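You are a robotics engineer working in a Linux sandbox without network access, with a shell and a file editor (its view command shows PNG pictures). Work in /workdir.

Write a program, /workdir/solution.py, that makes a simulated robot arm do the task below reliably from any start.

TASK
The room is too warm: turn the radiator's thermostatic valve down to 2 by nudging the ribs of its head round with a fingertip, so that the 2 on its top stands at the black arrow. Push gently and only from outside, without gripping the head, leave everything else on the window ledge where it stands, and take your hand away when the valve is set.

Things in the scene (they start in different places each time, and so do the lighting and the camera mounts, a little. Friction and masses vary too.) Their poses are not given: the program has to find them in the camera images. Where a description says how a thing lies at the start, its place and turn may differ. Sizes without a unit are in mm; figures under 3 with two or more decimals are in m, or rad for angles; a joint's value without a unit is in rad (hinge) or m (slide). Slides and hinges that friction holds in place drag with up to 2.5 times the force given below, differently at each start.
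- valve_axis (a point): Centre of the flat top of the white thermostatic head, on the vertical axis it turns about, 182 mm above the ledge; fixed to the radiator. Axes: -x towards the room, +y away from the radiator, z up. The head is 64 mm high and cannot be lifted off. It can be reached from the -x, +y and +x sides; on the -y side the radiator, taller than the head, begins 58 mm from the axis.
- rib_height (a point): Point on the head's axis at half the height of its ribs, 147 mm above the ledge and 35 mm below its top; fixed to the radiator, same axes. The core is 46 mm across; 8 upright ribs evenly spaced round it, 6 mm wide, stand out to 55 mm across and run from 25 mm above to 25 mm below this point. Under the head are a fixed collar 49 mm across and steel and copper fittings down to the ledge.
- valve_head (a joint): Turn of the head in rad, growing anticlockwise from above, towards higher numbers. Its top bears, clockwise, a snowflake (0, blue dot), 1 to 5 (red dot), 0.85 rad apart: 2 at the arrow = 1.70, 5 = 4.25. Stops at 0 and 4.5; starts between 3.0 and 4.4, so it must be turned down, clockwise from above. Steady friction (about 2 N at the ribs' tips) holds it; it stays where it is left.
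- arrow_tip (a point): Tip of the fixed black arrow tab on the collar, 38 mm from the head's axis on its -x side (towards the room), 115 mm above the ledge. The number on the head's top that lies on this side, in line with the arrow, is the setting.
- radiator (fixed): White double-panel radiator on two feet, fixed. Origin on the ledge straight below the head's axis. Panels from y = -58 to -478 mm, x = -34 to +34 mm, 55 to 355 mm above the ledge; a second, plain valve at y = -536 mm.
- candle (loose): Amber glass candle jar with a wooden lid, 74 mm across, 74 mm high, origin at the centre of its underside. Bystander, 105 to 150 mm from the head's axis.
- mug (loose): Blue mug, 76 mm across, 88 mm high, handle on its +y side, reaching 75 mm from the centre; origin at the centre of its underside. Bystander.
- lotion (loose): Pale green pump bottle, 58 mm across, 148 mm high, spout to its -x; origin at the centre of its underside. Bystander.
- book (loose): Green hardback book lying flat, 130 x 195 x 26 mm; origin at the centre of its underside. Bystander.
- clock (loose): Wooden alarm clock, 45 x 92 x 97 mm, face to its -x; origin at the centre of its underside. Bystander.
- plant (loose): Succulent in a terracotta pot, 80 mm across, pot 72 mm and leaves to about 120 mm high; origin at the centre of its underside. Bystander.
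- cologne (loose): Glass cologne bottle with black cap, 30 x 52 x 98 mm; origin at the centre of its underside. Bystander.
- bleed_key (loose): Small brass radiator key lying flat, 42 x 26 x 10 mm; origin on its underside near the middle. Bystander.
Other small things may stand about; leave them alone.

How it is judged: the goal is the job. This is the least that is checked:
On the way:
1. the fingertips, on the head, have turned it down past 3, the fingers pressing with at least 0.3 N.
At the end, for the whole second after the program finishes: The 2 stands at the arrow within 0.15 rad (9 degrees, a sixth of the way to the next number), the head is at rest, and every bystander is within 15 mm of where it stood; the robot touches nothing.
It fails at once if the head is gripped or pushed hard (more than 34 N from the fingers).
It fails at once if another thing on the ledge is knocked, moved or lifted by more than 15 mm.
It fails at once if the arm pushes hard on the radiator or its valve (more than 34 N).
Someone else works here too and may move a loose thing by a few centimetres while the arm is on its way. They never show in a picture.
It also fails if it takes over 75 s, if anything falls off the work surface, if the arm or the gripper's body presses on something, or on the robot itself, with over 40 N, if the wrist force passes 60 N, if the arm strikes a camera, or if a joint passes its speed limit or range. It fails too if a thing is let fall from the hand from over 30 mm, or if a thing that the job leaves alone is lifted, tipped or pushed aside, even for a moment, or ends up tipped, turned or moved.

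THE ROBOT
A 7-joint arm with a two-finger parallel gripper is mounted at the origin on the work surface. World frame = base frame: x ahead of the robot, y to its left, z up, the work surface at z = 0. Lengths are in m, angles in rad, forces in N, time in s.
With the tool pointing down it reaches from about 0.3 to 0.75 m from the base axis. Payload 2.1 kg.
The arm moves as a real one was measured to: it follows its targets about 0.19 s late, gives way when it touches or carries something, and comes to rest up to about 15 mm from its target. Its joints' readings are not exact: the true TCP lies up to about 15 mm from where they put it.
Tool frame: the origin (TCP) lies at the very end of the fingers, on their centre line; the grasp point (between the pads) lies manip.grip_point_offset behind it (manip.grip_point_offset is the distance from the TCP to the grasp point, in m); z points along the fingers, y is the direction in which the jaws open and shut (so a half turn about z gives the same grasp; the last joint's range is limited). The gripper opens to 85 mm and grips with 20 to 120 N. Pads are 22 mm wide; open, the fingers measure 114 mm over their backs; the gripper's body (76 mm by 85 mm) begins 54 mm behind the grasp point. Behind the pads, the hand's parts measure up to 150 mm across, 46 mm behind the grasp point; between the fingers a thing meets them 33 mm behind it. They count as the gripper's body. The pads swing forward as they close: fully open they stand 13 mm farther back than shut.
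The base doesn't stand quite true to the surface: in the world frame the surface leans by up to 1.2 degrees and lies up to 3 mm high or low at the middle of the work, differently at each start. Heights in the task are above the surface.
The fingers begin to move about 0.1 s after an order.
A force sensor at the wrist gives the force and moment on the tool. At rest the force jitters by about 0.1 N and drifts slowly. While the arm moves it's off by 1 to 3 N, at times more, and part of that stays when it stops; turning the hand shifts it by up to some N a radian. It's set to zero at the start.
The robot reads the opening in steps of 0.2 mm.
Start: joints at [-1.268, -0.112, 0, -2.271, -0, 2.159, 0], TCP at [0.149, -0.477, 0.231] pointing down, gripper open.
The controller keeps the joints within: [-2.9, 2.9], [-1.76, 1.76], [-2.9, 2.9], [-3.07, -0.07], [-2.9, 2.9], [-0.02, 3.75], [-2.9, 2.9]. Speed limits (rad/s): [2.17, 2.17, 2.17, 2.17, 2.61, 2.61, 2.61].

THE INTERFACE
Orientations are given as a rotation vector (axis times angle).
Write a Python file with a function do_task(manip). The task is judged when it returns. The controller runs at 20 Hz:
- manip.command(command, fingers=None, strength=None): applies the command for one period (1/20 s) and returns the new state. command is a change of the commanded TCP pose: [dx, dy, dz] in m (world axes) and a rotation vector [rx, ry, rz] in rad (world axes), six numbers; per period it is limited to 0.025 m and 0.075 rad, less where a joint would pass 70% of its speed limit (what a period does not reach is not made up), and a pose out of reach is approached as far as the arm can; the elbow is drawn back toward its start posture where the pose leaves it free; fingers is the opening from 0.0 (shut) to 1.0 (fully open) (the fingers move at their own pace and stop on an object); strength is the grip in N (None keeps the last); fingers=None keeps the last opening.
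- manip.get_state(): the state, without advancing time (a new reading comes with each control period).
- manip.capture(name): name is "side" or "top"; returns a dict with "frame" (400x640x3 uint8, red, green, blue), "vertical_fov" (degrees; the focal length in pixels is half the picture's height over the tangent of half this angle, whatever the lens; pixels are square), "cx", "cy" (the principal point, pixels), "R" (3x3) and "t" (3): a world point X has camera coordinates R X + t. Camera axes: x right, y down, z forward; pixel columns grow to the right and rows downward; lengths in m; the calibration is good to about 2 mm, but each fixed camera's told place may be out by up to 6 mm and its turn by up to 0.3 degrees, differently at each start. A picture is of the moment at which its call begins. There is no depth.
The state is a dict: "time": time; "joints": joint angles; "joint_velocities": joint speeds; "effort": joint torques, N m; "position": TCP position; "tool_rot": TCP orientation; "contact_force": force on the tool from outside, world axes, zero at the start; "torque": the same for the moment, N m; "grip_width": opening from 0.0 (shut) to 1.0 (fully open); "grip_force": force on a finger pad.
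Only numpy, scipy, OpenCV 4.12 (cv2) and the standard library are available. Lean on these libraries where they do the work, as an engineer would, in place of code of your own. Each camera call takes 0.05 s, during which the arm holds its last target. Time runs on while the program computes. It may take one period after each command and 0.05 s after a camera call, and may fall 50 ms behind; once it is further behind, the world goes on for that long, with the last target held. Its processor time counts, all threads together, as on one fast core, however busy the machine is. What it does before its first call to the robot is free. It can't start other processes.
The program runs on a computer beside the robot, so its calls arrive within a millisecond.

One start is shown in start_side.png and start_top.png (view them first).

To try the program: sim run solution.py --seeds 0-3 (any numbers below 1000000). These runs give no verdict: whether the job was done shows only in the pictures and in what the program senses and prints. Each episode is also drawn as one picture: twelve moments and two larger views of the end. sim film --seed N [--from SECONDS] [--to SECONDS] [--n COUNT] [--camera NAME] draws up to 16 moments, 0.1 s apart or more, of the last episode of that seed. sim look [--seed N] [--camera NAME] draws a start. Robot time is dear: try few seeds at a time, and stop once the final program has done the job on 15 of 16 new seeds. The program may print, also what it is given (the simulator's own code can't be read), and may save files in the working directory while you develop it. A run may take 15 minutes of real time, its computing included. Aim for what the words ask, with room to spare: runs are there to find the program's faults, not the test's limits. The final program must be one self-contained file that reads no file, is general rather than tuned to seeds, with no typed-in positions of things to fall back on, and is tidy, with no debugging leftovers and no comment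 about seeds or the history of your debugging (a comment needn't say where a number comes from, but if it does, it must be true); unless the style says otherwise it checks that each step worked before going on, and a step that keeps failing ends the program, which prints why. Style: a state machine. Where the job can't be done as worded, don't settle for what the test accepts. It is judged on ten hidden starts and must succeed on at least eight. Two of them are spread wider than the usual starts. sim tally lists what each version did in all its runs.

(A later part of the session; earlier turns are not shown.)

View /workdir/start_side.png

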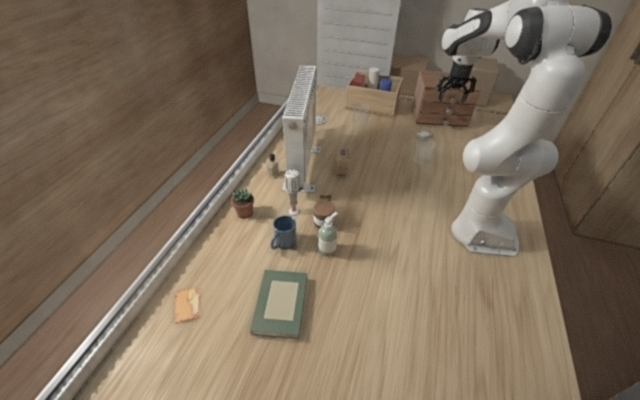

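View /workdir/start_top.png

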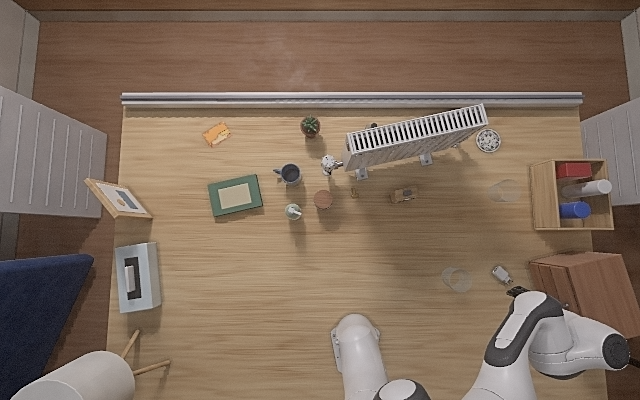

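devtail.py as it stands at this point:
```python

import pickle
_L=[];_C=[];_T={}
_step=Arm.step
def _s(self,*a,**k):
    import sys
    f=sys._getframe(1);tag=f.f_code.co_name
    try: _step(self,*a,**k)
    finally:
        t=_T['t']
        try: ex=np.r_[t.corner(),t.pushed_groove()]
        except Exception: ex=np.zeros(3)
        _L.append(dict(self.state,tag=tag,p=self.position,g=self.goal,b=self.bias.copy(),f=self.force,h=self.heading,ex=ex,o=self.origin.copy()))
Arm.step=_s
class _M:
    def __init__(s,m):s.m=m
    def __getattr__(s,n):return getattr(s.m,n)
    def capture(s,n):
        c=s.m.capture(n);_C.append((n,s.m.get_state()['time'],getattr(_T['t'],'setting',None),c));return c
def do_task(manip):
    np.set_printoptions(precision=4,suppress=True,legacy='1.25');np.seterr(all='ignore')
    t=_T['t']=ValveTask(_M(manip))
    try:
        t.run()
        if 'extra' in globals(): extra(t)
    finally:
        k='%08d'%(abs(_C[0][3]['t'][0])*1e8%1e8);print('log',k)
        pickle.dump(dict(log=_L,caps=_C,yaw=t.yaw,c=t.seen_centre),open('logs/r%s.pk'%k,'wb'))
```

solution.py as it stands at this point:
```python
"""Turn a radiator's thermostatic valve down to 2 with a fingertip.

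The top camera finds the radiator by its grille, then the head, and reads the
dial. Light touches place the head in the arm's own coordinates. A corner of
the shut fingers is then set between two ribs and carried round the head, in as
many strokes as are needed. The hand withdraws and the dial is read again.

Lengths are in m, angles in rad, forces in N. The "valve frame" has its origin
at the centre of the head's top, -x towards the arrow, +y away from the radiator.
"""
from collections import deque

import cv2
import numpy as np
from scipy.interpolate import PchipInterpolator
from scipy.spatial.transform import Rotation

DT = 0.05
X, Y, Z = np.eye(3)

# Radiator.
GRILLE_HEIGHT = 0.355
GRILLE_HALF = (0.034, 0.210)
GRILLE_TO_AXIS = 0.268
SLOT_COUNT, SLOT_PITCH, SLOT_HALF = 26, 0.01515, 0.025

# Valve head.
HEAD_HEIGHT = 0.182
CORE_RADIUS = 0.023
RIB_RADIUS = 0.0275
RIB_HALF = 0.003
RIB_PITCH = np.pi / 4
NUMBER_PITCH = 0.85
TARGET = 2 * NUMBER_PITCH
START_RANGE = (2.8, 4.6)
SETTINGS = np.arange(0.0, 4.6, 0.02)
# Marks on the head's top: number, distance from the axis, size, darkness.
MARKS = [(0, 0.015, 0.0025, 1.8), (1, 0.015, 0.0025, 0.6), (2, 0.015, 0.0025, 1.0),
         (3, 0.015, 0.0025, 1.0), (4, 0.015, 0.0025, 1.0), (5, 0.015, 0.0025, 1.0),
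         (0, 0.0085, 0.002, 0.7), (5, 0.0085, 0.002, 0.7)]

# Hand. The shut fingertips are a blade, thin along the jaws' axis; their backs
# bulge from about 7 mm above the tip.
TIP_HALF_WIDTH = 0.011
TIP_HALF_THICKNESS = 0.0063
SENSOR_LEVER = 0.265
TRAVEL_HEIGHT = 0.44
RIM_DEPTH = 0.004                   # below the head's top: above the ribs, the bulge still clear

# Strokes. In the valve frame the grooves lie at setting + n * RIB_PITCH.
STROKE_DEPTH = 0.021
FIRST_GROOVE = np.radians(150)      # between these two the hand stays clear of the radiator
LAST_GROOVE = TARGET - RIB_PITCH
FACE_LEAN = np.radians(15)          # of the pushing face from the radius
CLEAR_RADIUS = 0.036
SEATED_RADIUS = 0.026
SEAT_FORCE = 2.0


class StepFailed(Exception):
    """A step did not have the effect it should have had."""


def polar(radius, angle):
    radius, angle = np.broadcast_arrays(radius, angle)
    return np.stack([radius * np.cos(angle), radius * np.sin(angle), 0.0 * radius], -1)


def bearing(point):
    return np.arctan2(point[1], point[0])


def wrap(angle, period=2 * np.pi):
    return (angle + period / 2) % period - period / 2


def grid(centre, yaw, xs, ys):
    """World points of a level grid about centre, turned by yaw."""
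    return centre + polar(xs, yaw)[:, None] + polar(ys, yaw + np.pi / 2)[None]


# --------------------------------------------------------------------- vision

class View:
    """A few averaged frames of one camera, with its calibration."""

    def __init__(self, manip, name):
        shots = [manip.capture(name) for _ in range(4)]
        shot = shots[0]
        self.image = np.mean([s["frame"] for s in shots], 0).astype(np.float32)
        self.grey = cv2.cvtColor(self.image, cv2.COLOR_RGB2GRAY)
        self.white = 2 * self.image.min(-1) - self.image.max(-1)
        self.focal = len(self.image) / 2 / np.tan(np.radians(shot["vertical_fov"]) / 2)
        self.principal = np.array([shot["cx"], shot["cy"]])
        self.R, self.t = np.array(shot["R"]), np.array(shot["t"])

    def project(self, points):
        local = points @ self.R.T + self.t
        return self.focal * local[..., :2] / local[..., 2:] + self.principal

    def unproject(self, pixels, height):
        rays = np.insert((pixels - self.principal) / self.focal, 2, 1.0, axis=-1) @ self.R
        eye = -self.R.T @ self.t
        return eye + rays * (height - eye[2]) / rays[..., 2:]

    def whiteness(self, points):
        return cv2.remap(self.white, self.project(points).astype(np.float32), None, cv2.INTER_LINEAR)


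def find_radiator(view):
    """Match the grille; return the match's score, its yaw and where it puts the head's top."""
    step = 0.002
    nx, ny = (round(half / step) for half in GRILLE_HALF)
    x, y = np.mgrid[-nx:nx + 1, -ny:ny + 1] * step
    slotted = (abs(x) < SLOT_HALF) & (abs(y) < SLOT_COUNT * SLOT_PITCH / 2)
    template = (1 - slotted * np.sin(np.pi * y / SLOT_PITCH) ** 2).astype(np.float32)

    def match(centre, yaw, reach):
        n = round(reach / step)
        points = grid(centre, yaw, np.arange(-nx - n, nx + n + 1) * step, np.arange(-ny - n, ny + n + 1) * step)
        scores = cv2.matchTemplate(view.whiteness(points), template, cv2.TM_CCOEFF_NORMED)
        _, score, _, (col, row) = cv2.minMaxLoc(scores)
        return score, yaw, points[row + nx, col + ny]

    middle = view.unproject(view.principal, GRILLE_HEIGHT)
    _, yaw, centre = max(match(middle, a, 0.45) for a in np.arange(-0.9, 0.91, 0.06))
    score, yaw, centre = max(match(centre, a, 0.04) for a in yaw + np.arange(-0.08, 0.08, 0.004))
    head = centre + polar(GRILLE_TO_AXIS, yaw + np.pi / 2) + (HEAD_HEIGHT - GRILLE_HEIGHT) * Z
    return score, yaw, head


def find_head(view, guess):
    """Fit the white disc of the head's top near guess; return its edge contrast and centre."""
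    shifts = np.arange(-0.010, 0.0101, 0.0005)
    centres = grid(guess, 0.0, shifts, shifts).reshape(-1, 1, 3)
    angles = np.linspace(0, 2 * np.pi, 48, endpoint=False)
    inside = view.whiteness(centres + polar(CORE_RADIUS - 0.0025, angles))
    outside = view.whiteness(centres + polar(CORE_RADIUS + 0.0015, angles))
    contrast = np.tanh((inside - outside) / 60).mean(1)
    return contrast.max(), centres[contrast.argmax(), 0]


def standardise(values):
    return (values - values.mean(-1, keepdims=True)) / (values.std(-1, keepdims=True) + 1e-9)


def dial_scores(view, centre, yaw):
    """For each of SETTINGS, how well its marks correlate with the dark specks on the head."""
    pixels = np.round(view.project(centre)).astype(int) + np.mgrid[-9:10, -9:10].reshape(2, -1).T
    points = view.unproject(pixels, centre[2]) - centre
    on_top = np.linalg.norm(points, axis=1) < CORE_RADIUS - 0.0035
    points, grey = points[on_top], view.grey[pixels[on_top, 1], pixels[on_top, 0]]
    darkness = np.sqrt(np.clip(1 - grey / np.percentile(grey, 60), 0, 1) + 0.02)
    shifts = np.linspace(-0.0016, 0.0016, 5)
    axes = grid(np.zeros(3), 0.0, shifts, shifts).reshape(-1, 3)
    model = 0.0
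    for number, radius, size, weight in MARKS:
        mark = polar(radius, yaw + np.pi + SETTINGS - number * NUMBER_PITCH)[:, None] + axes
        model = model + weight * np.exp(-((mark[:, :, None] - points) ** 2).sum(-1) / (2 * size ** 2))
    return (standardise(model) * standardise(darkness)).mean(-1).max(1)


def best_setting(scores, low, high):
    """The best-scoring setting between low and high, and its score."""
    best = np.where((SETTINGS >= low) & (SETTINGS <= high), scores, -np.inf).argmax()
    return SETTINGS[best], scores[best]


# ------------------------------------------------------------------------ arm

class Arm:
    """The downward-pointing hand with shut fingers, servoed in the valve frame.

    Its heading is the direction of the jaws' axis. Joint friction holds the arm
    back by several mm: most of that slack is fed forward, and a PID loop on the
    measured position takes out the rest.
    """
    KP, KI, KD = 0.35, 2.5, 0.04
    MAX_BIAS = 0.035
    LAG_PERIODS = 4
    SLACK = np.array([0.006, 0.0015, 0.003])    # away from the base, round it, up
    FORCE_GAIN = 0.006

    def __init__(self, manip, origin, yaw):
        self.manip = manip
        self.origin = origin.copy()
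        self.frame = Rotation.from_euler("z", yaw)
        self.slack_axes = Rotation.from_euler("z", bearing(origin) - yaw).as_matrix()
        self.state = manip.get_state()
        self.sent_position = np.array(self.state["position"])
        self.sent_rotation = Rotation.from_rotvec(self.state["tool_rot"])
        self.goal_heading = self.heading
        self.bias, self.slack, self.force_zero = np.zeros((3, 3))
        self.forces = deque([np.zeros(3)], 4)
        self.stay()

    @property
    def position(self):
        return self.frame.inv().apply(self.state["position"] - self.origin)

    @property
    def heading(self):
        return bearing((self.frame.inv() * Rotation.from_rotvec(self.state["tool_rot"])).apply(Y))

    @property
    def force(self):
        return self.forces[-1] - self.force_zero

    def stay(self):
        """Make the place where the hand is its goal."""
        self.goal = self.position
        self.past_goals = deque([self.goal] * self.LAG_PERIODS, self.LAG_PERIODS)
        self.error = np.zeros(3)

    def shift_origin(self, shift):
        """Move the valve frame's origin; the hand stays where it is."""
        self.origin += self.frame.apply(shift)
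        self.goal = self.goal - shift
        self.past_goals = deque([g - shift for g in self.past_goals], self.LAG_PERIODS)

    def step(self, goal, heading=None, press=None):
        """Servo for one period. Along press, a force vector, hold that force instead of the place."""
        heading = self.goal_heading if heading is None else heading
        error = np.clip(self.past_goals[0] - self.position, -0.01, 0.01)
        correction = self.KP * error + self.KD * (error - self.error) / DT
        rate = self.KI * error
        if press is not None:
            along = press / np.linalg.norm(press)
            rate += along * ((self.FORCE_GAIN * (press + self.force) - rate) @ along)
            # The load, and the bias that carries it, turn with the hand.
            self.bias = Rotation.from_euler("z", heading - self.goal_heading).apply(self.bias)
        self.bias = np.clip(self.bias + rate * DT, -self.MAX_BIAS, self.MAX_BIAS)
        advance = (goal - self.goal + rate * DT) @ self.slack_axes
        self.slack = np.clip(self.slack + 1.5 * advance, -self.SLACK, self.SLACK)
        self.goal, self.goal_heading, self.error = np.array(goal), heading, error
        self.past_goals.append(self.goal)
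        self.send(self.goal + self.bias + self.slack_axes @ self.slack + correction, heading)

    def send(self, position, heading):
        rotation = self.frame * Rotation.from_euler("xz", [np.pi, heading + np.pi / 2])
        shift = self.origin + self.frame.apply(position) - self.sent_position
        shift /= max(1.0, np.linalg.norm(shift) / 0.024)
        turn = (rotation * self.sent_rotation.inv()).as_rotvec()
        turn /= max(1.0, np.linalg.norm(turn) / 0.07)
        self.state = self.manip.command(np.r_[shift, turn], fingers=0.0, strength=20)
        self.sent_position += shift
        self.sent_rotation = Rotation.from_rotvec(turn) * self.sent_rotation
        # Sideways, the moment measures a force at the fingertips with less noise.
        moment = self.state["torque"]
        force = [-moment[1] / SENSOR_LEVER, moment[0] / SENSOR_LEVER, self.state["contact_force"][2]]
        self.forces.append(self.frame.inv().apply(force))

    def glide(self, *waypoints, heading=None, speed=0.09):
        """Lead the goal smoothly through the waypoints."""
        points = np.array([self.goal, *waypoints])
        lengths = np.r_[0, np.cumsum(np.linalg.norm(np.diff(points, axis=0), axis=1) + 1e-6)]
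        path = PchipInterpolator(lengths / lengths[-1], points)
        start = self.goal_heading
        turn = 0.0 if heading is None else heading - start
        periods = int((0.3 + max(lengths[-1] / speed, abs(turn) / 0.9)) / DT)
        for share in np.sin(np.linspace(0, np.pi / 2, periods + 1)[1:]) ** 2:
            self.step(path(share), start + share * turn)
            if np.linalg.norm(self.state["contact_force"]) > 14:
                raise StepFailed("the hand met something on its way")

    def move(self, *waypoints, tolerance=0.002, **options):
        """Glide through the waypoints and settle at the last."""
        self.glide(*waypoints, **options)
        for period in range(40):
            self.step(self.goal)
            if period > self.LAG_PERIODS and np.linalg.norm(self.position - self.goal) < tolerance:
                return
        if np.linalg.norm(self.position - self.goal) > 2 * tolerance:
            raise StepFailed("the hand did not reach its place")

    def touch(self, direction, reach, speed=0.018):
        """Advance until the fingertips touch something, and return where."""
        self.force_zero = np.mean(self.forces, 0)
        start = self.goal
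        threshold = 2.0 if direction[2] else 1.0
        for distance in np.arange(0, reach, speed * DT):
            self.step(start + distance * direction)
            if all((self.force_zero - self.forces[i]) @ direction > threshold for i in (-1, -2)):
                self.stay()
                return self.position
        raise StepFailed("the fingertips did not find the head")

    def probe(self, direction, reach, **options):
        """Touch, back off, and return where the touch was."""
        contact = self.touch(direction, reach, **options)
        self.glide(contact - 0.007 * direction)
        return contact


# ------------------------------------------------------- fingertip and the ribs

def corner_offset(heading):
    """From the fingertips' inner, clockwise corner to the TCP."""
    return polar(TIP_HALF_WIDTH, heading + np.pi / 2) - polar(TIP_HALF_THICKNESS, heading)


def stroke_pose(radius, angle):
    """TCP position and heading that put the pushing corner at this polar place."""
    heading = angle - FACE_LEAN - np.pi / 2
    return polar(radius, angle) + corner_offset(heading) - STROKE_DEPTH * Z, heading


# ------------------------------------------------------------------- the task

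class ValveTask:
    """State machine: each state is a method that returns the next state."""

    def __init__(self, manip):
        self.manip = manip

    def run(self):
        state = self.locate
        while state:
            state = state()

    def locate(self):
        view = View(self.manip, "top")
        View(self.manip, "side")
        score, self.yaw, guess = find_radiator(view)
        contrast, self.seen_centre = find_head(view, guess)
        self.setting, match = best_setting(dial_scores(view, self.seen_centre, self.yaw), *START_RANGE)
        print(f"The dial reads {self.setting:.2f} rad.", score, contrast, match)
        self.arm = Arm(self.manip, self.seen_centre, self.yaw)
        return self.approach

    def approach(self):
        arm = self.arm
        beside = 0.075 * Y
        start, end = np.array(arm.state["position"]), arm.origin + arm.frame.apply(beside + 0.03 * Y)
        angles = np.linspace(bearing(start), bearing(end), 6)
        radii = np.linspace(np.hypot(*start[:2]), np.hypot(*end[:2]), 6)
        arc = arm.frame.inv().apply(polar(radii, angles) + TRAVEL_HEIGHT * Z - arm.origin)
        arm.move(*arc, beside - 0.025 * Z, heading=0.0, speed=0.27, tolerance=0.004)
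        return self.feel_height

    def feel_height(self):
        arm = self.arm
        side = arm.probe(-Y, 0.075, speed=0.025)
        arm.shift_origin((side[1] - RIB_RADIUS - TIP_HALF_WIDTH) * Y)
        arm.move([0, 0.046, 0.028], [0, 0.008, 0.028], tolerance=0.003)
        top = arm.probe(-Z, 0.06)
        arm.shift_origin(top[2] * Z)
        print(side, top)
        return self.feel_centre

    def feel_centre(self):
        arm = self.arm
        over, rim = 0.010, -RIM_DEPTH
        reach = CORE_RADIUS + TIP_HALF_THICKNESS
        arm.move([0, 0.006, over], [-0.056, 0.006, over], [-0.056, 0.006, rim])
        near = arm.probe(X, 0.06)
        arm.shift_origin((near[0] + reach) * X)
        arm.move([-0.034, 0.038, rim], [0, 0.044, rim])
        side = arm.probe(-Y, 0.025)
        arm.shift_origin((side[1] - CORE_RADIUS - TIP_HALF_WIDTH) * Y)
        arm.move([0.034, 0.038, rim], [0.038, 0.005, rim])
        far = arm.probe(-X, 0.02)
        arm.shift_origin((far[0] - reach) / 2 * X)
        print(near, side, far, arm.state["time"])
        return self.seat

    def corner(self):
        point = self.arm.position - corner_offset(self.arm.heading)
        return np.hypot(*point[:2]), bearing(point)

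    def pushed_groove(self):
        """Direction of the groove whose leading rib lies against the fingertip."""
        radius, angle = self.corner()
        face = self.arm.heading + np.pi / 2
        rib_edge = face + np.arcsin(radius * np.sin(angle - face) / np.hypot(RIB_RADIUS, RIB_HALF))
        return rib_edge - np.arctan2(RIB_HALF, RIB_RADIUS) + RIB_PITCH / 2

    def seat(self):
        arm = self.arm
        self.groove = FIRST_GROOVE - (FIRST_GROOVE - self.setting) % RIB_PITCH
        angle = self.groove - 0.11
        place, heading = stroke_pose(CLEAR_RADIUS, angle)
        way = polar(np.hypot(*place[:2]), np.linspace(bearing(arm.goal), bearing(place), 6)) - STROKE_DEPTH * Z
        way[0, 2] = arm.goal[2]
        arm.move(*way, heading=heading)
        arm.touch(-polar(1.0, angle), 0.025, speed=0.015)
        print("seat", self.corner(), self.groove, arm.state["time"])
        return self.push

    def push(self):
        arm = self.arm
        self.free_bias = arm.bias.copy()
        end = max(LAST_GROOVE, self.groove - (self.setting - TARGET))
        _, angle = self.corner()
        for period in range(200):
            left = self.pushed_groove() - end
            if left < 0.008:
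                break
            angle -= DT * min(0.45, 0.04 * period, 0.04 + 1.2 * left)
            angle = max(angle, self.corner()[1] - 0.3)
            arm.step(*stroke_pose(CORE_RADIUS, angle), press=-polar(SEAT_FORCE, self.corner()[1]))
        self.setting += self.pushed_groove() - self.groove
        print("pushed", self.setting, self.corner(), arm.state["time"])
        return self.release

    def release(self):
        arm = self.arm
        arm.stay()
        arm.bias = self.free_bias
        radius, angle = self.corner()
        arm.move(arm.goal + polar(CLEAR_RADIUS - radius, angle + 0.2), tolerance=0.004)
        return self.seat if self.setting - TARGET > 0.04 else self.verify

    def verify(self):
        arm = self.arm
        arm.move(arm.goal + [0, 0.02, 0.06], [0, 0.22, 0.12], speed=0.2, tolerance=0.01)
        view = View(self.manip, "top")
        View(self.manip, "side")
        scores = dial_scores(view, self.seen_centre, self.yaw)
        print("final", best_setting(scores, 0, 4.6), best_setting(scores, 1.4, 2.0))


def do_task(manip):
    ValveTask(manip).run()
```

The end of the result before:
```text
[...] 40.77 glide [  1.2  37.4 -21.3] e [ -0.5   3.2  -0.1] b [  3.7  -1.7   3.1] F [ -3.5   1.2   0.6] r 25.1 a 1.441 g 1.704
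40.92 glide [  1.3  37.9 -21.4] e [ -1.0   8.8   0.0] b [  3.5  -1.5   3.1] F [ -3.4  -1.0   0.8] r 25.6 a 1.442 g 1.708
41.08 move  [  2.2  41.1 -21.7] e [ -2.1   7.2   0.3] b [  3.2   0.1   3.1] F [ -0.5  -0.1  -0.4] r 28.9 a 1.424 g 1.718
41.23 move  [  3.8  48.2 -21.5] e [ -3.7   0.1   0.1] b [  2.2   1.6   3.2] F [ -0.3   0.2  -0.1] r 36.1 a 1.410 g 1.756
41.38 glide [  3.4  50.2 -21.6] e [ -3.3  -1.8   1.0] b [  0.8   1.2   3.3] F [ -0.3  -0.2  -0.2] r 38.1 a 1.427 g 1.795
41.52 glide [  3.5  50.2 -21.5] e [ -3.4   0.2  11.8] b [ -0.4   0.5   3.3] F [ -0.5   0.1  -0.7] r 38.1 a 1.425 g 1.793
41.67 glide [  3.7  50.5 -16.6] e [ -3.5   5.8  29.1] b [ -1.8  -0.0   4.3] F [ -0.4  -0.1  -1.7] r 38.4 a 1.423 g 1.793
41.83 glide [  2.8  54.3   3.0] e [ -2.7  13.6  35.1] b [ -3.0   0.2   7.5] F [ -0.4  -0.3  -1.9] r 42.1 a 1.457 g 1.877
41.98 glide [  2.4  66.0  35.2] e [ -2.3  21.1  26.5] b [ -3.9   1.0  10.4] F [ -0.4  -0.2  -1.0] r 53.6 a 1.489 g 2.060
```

```bash
cd /workdir; python3 - <<'E'
s=open('solution.py').read()
s=s[:s.index("# ------------------------------------------------------- fingertip")]
s=s.replace('''        return bearing((self.frame.inv() * Rotation.from_rotvec(self.state["tool_rot"])).apply(Y))
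''','''        jaws = (self.frame.inv() * Rotation.from_rotvec(self.state["tool_rot"])).apply(Y)
        return wrap(bearing(jaws) + np.pi / 2) - np.pi / 2      # centred on the last joint's range
''')
s=s.replace('''def wrap(angle, period=2 * np.pi):
    return (angle + period / 2) % period - period / 2''','''def wrap(angle):
    return (angle + np.pi) % (2 * np.pi) - np.pi''')
s=s.replace('''    Its heading is the direction of the jaws' axis. Joint friction holds the arm
    back by several mm: most of that slack is fed forward, and a PID loop on the
    measured position takes out the rest.
''','''    Its heading is the direction of the tool's y axis; around heading 0 the lobe
    on the wrist's flange points away from the radiator. Joint friction holds the
    arm back by several mm: most of that slack is fed forward, and a PID loop on
    the measured position takes out the rest.
''')
s=s.replace('''    def stay(self):''','''    def relax(self, bias=(0.0, 0.0, 0.0)):
        """Stop leaning on whatever the hand touches."""
        self.bias, self.slack = np.array(bias), np.zeros(3)
        self.stay()

    def stay(self):''')
s=s.replace('''    @property
    def position(self):
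        return self.frame.inv().apply(self.state["position"] - self.origin)
''','''    def to_valve(self, points):
        return self.frame.inv().apply(points - self.origin)

    def to_world(self, points):
        return self.origin + self.frame.apply(points)

    @property
    def position(self):
        return self.to_valve(self.state["position"])
''').replace("shift = self.origin + self.frame.apply(position) - self.sent_position","shift = self.to_world(position) - self.sent_position")
s=s.replace('''["contact_force"]) > 14:''','''["contact_force"]) > FORCE_LIMIT:''')
s=s.replace("START_RANGE = (2.8, 4.6)","START_RANGE = (2.7, 4.6)")
a=s.index("# Hand.");b=s.index("class StepFailed")
s=s[:a]+'''# Hand. The shut fingertips are a blade, thin along the jaws' axis; their backs
# bulge from about 7 mm above the tip.
TIP_HALF_WIDTH = 0.011
TIP_HALF_THICKNESS = 0.0062
SENSOR_LEVER = 0.265                # from the TCP to the point the wrist's moment is about
TRAVEL_HEIGHT = 0.44
RIM_DEPTH = 0.004                   # below the head's top: above the ribs, the bulge still clear
FORCE_LIMIT = 16.0

# Strokes. In the valve frame the grooves between the ribs lie at setting + n * RIB_PITCH.
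STROKE_DEPTH = 0.020
GROOVE_SECTOR = (TARGET - RIB_PITCH, TARGET + RIB_PITCH)    # the hand is clear of the radiator
SECTOR_MARGIN = 0.12
FACE_LEAN = np.radians(5)           # of the pushing face from the radius
CLEAR_RADIUS = 0.036                # these three: of the pushing corner from the axis
SEATED_RADIUS = 0.0263
SLIPPED_RADIUS = 0.0275
SEAT_FORCE = 2.5

# Acceptance.
FELT_TOLERANCE = 0.05
SEEN_TOLERANCE = 0.12
MAX_FAILURES = 3
LAST_APPROACH_TIME = 56.0           # later than these, the work would not end within 75 s
LAST_STROKE_TIME = 61.0


'''+s[b:]
s+='''# ---------------------------------------------------------- fingertip and ribs

class Pawl:
    """The narrow edge of the shut fingertips, set in a groove to push a rib.

    sense is the way it pushes: -1 clockwise (down), +1 anticlockwise.
    """

    def __init__(self, arm, sense):
        self.arm, self.sense = arm, sense

    def corner_to_tcp(self, heading):
        return polar(TIP_HALF_WIDTH, heading + np.pi / 2) + polar(self.sense * TIP_HALF_THICKNESS, heading)

    def pose(self, radius, angle):
        """TCP position and heading that put the pushing corner at this polar place."""
        heading = angle + self.sense * FACE_LEAN - np.pi / 2
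        return polar(radius, angle) + self.corner_to_tcp(heading) - STROKE_DEPTH * Z, heading

    def corner(self):
        """Radius and angle at which the pushing corner is."""
        point = self.arm.position - self.corner_to_tcp(self.arm.heading)
        return np.hypot(*point[:2]), bearing(point)

    def groove(self):
        """Angle of the groove's middle, if its rib lies against the pushing face."""
        radius, angle = self.corner()
        face = self.arm.heading + np.pi / 2
        rib_edge = face + np.arcsin(radius * np.sin(angle - face) / np.hypot(RIB_RADIUS, RIB_HALF))
        return rib_edge - self.sense * (RIB_PITCH / 2 - np.arctan2(RIB_HALF, RIB_RADIUS))


# ------------------------------------------------------------------- the task

class ValveTask:
    """State machine: each state is a method that returns the next, or None at the end.

    locate -> read_dial -> approach -> feel_height -> feel_centre -> seat -> push
    push -> seat (more to turn) or withdraw;  withdraw -> read_dial -> end or approach
    A state that fails leads to recover, which takes the hand away for a fresh look.
    """

    def __init__(self, manip):
        self.manip = manip
        self.arm = self.pawl = None
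        self.yaw = self.seen_centre = None
        self.centred = False            # the head has been found by touch
        self.setting = None             # the head's turn as believed; None if unknown
        self.bounds = START_RANGE       # where it must lie while unknown
        self.looks = []                 # (dial scores, setting believed at the time)
        self.groove = None              # angle of the groove in which the stroke began
        self.failures = 0

    def run(self):
        state = self.locate
        while state:
            try:
                state = state()
            except StepFailed as reason:
                self.failures += 1
                print(f"{state.__name__} failed: {reason}.")
                state = self.recover if self.failures < MAX_FAILURES else self.give_up

    def locate(self):
        view = View(self.manip, "top")
        match, self.yaw, guess = find_radiator(view)
        if match < 0.4:
            raise StepFailed("the radiator is not to be seen")
        contrast, self.seen_centre = find_head(view, guess)
        if contrast < 0.1:
            raise StepFailed("the valve's head is not to be seen")
        self.arm = Arm(self.manip, self.seen_centre, self.yaw)
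        return self.read_dial

    def read_dial(self):
        scores = dial_scores(View(self.manip, "top"), self.seen_centre, self.yaw)
        if self.setting is None:
            self.setting, self.looks = best_setting(scores, *self.bounds)[0], []
        # Touch cannot tell one rib from the next: all the looks so far vote on that.
        self.looks.append((scores, self.setting))
        miscount = max(RIB_PITCH * np.arange(-2, 3), key=lambda shift: sum(
            best_setting(s, believed + shift - 0.1, believed + shift + 0.1)[1] for s, believed in self.looks))
        self.looks = [(s, believed + miscount) for s, believed in self.looks]
        felt = self.setting + miscount
        self.setting, match = best_setting(scores, felt - RIB_PITCH / 2, felt + RIB_PITCH / 2)
        if match < 0.3:
            self.setting = felt
            raise StepFailed("the dial cannot be read")
        print(f"The dial reads {self.setting:.2f} rad (match {match:.2f}).")
        if abs(felt - TARGET) < FELT_TOLERANCE and abs(self.setting - TARGET) < SEEN_TOLERANCE:
            print("Done: the 2 stands at the arrow.")
            return None
        return self.approach if self.arm.state["time"] < LAST_APPROACH_TIME else self.give_up

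    def approach(self):
        """Swing round the base above the radiator, then go down on the head's open side."""
        arm = self.arm
        start, end = np.array(arm.state["position"]), arm.to_world(0.09 * Y)
        arc = polar(np.linspace(np.hypot(*start[:2]), np.hypot(*end[:2]), 6),
                    np.linspace(bearing(start), bearing(end), 6))
        height = start[2] if arm.position[1] > 0.05 else TRAVEL_HEIGHT
        arm.move(*arm.to_valve(arc + height * Z), heading=0.0, speed=0.27, tolerance=0.012)
        if abs(arm.heading) > 0.15 or arm.state["grip_width"] > 0.05:
            raise StepFailed("the hand did not turn and shut")
        arm.move([0, 0.055 if self.centred else 0.075, -0.025], speed=0.2, tolerance=0.004)
        return self.seat if self.centred else self.feel_height

    def feel_height(self):
        """Touch the head's open side, which fixes the distance to the radiator, then its top."""
        arm = self.arm
        side = arm.probe(-Y, 0.07, speed=0.025)
        arm.shift_origin((side[1] - RIB_RADIUS - TIP_HALF_WIDTH) * Y)
        arm.move([0, 0.046, 0.028], [0, 0.008, 0.028], tolerance=0.003)
        top = arm.probe(-Z, 0.055)
        arm.shift_origin(top[2] * Z)
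        return self.feel_centre

    def feel_centre(self):
        """Touch the smooth rim above the ribs from three sides."""
        arm = self.arm
        over, rim = 0.010, -RIM_DEPTH
        reach = CORE_RADIUS + TIP_HALF_THICKNESS
        arm.move([0, 0.006, over], [-0.056, 0.006, over], [-0.056, 0.006, rim])
        arm.shift_origin((arm.probe(X, 0.06)[0] + reach) * X)
        arm.move([-0.034, 0.038, rim], [0, 0.046, rim])
        arm.shift_origin((arm.probe(-Y, 0.028)[1] - CORE_RADIUS - TIP_HALF_WIDTH) * Y)
        arm.move([0.036, 0.038, rim], [0.044, 0.005, rim], tolerance=0.003)
        excess = arm.probe(-X, 0.026)[0] - reach
        if abs(excess) > 0.003:
            raise StepFailed(f"the rim's width felt wrong by {1000 * excess:.0f} mm")
        arm.shift_origin(excess / 2 * X)
        self.centred = True
        return self.seat

    def seat(self):
        """Set the fingertips in the groove that allows the longest stroke."""
        arm = self.arm
        sense = np.copysign(1.0, TARGET - self.setting)
        self.pawl = Pawl(arm, sense)
        first = GROOVE_SECTOR[0 if sense > 0 else 1] - sense * SECTOR_MARGIN
        self.groove = first + sense * (sense * (self.setting - first) % RIB_PITCH)
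        for offset in (0.0, 0.15, -0.15, 0.3, -0.3):
            if arm.state["time"] > LAST_STROKE_TIME:
                return self.give_up
            angle = self.groove + sense * (0.15 - offset)
            place, heading = self.pawl.pose(CLEAR_RADIUS, angle)
            way = polar(np.hypot(*place[:2]), np.linspace(bearing(arm.goal), bearing(place), 6)) + place[2] * Z
            way[0, 2] = arm.goal[2]
            arm.move(*way, heading=heading)
            arm.touch(-polar(1.0, angle), 0.025, speed=0.015)
            if self.pawl.corner()[0] < SEATED_RADIUS:
                return self.push
        raise StepFailed("the fingertips found no groove")

    def push(self):
        """Carry the rib round, pressing lightly inwards, then draw the fingertips out."""
        arm, pawl = self.arm, self.pawl
        start, self.setting = self.setting, None
        self.bounds = (min(start, TARGET) - 0.3, max(start, TARGET) + 0.3)
        end = np.clip(self.groove + TARGET - start, *GROOVE_SECTOR)
        unloaded_bias = arm.bias.copy()
        lead = pawl.corner()[1]
        for period in range(160):
            radius, angle = pawl.corner()
            if radius > SLIPPED_RADIUS:
                raise StepFailed("the fingertips slipped off the rib")
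            if np.linalg.norm(arm.state["contact_force"]) > FORCE_LIMIT:
                raise StepFailed("the head takes too much force")
            left = pawl.sense * (end - pawl.groove())
            if left < 0.008:
                break
            lead += pawl.sense * DT * min(0.45, 0.04 * period, 0.05 + 1.1 * left)
            lead = np.clip(lead, angle - 0.3, angle + 0.3)
            arm.step(*pawl.pose(CORE_RADIUS, lead), press=-polar(SEAT_FORCE, angle))
        else:
            raise StepFailed("the head did not turn far enough")
        self.setting = start + pawl.groove() - self.groove
        print(f"Nudged to {self.setting:.2f} rad by feel.")
        arm.relax(unloaded_bias)
        arm.move(arm.goal + polar(CLEAR_RADIUS - radius, angle - pawl.sense * 0.2), tolerance=0.004)
        return self.withdraw if abs(self.setting - TARGET) < FELT_TOLERANCE else self.seat

    def withdraw(self):
        """Rise and swing aside, out of the camera's way."""
        arm = self.arm
        aside = polar(np.hypot(*arm.origin[:2]), bearing(arm.origin) + 0.5) + (arm.origin[2] + 0.12) * Z
        arm.move(arm.goal + [0, 0.02, 0.06], arm.to_valve(aside), speed=0.2, tolerance=0.01)
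        return self.read_dial

    def recover(self):
        if self.arm is None:
            return self.locate
        self.arm.relax()
        for _ in range(8):
            self.arm.step(self.arm.goal)
        on_open_side = self.arm.position[1] > -0.02
        return self.withdraw if on_open_side else self.read_dial

    def give_up(self):
        why = "a step kept failing" if self.failures >= MAX_FAILURES else "time is running out"
        print(f"Giving up, {why}: the valve is not confirmed to be at 2.")
        if self.recover() == self.withdraw:
            try:
                self.withdraw()
            except StepFailed as reason:
                print(f"The hand could not be taken away: {reason}.")
        return None


def do_task(manip):
    ValveTask(manip).run()
'''
open('solution.py','w').write(s)
d=open('devtail.py').read()
d=d.replace("np.r_[t.corner(),t.pushed_groove()]","np.r_[t.pawl.corner(),t.pawl.groove()]")
d=d.replace("        k='%08d'","""        P=[l for l in _L if l['tag']=='push'];T=np.array([l['time'] for l in P])
        for I in np.split(np.arange(len(P)),np.nonzero(np.diff(T)>.5)[0]+1):
            if len(I):
                r=np.array([P[i]['ex'][0] for i in I])*1e3;print(' stroke t %.1f-%.1f r0 %.1f rmax %.1f rend %.1f F %.1f z %.1f'%(T[I[0]],T[I[-1]],r[0],r.max(),r[-1],max(np.linalg.norm(P[i]['f']) for i in I),max(P[i]['p'][2] for i in I)*1e3))
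        print(' offset',(t.arm.origin-t.seen_centre)*1e3,'q7',min(l['joints'][6] for l in _L).round(2))
        k='%08d'""")
open('devtail.py','w').write(d)
E
cat solution.py devtail.py > dev.py; sim run dev.py --seeds 0-5 | grep -v drawn
```

```text
seed 0: ran (45.41 s, 1.26 s of it while the program computed)
  peaks (forces smoothed over 0.04 s; joint_speed as a share of its limit): {'wrist_N': 7.62, 'joint_speed': 0.46}
  printed:
    The dial reads 4.16 rad (match 0.78).
    Nudged to 2.49 rad by feel.
    Nudged to 1.71 rad by feel.
    The dial reads 1.72 rad (match 0.59).
    Done: the 2 stands at the arrow.
     stroke t 27.5-32.7 r0 24.6 rmax 24.6 rend 24.1 F 6.3 z -20.0
     stroke t 37.4-40.8 r0 25.0 rmax 25.0 rend 24.4 F 8.1 z -18.6
     offset [-3.1579 -9.6522  5.1111] q7 -2.12
    log 11705482
seed 1: ran (45.33 s, 1.23 s of it while the program computed)
  peaks (forces smoothed over 0.04 s; joint_speed as a share of its limit): {'wrist_N': 7.92, 'joint_speed': 0.46}
  printed:
    The dial reads 3.42 rad (match 0.69).
    Nudged to 2.49 rad by feel.
    Nudged to 1.71 rad by feel.
    The dial reads 1.70 rad (match 0.83).
    Done: the 2 stands at the arrow.
     stroke t 29.1-32.7 r0 24.2 rmax 24.5 rend 23.8 F 6.4 z -19.9
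     stroke t 37.3-40.7 r0 24.8 rmax 24.8 rend 24.1 F 8.4 z -18.4
     offset [ 12.5606 -16.8113   2.3542] q7 -2.17
    log 13857860
seed 2: ran (44.46 s, 0.91 s of it while the program computed)
  peaks (forces smoothed over 0.04 s; joint_speed as a share of its limit): {'wrist_N': 6.89, 'joint_speed': 0.47}
  printed:
    The dial reads 3.82 rad (match 0.57).
    Nudged to 2.49 rad by feel.
    Nudged to 1.71 rad by feel.
    The dial reads 1.70 rad (match 0.60).
    Done: the 2 stands at the arrow.
     stroke t 27.2-31.8 r0 24.3 rmax 24.4 rend 24.0 F 5.1 z -19.7
     stroke t 36.5-39.9 r0 24.9 rmax 25.0 rend 24.3 F 7.4 z -18.2
     offset [-3.8777 -9.5737  3.3686] q7 -2.25
    log 10482458
seed 3: ran (36.95 s, 1.0 s of it while the program computed)
  peaks (forces smoothed over 0.04 s; joint_speed as a share of its limit): {'wrist_N': 5.72, 'joint_speed': 0.33}
  printed:
    The dial reads 3.12 rad (match 0.73).
    Nudged to 1.70 rad by feel.
    The dial reads 1.60 rad (match 0.78).
    Done: the 2 stands at the arrow.
     stroke t 27.5-32.4 r0 25.6 rmax 26.2 rend 25.3 F 5.7 z -19.8
     offset [ 1.6276 -5.5994  2.7485] q7 -2.16
    log 12875424
seed 4: ran (44.52 s, 1.22 s of it while the program computed)
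  peaks (forces smoothed over 0.04 s; joint_speed as a share of its limit): {'wrist_N': 8.55, 'joint_speed': 0.47}
  printed:
    The dial reads 3.86 rad (match 0.66).
    Nudged to 2.49 rad by feel.
    Nudged to 1.71 rad by feel.
    The dial reads 1.66 rad (match 0.61).
    Done: the 2 stands at the arrow.
     stroke t 28.6-33.3 r0 24.3 rmax 24.7 rend 24.0 F 8.6 z -20.0
     stroke t 37.5-40.1 r0 24.5 rmax 25.0 rend 24.6 F 9.0 z -18.7
     offset [ 7.3332 -7.2371  5.8803] q7 -2.22
    log 12857094
seed 5: ran (39.13 s, 1.02 s of it while the program computed)
  peaks (forces smoothed over 0.04 s; joint_speed as a share of its limit): {'wrist_N': 6.57, 'joint_speed': 0.44}
  printed:
    The dial reads 3.12 rad (match 0.67).
    Nudged to 1.70 rad by feel.
    The dial reads 1.64 rad (match 0.60).
    Done: the 2 stands at the arrow.
     stroke t 29.4-33.8 r0 25.0 rmax 25.0 rend 23.9 F 7.1 z -19.1
     offset [ 5.699  -6.9043  4.6493] q7 -1.52
    log 12335182
6 run
```

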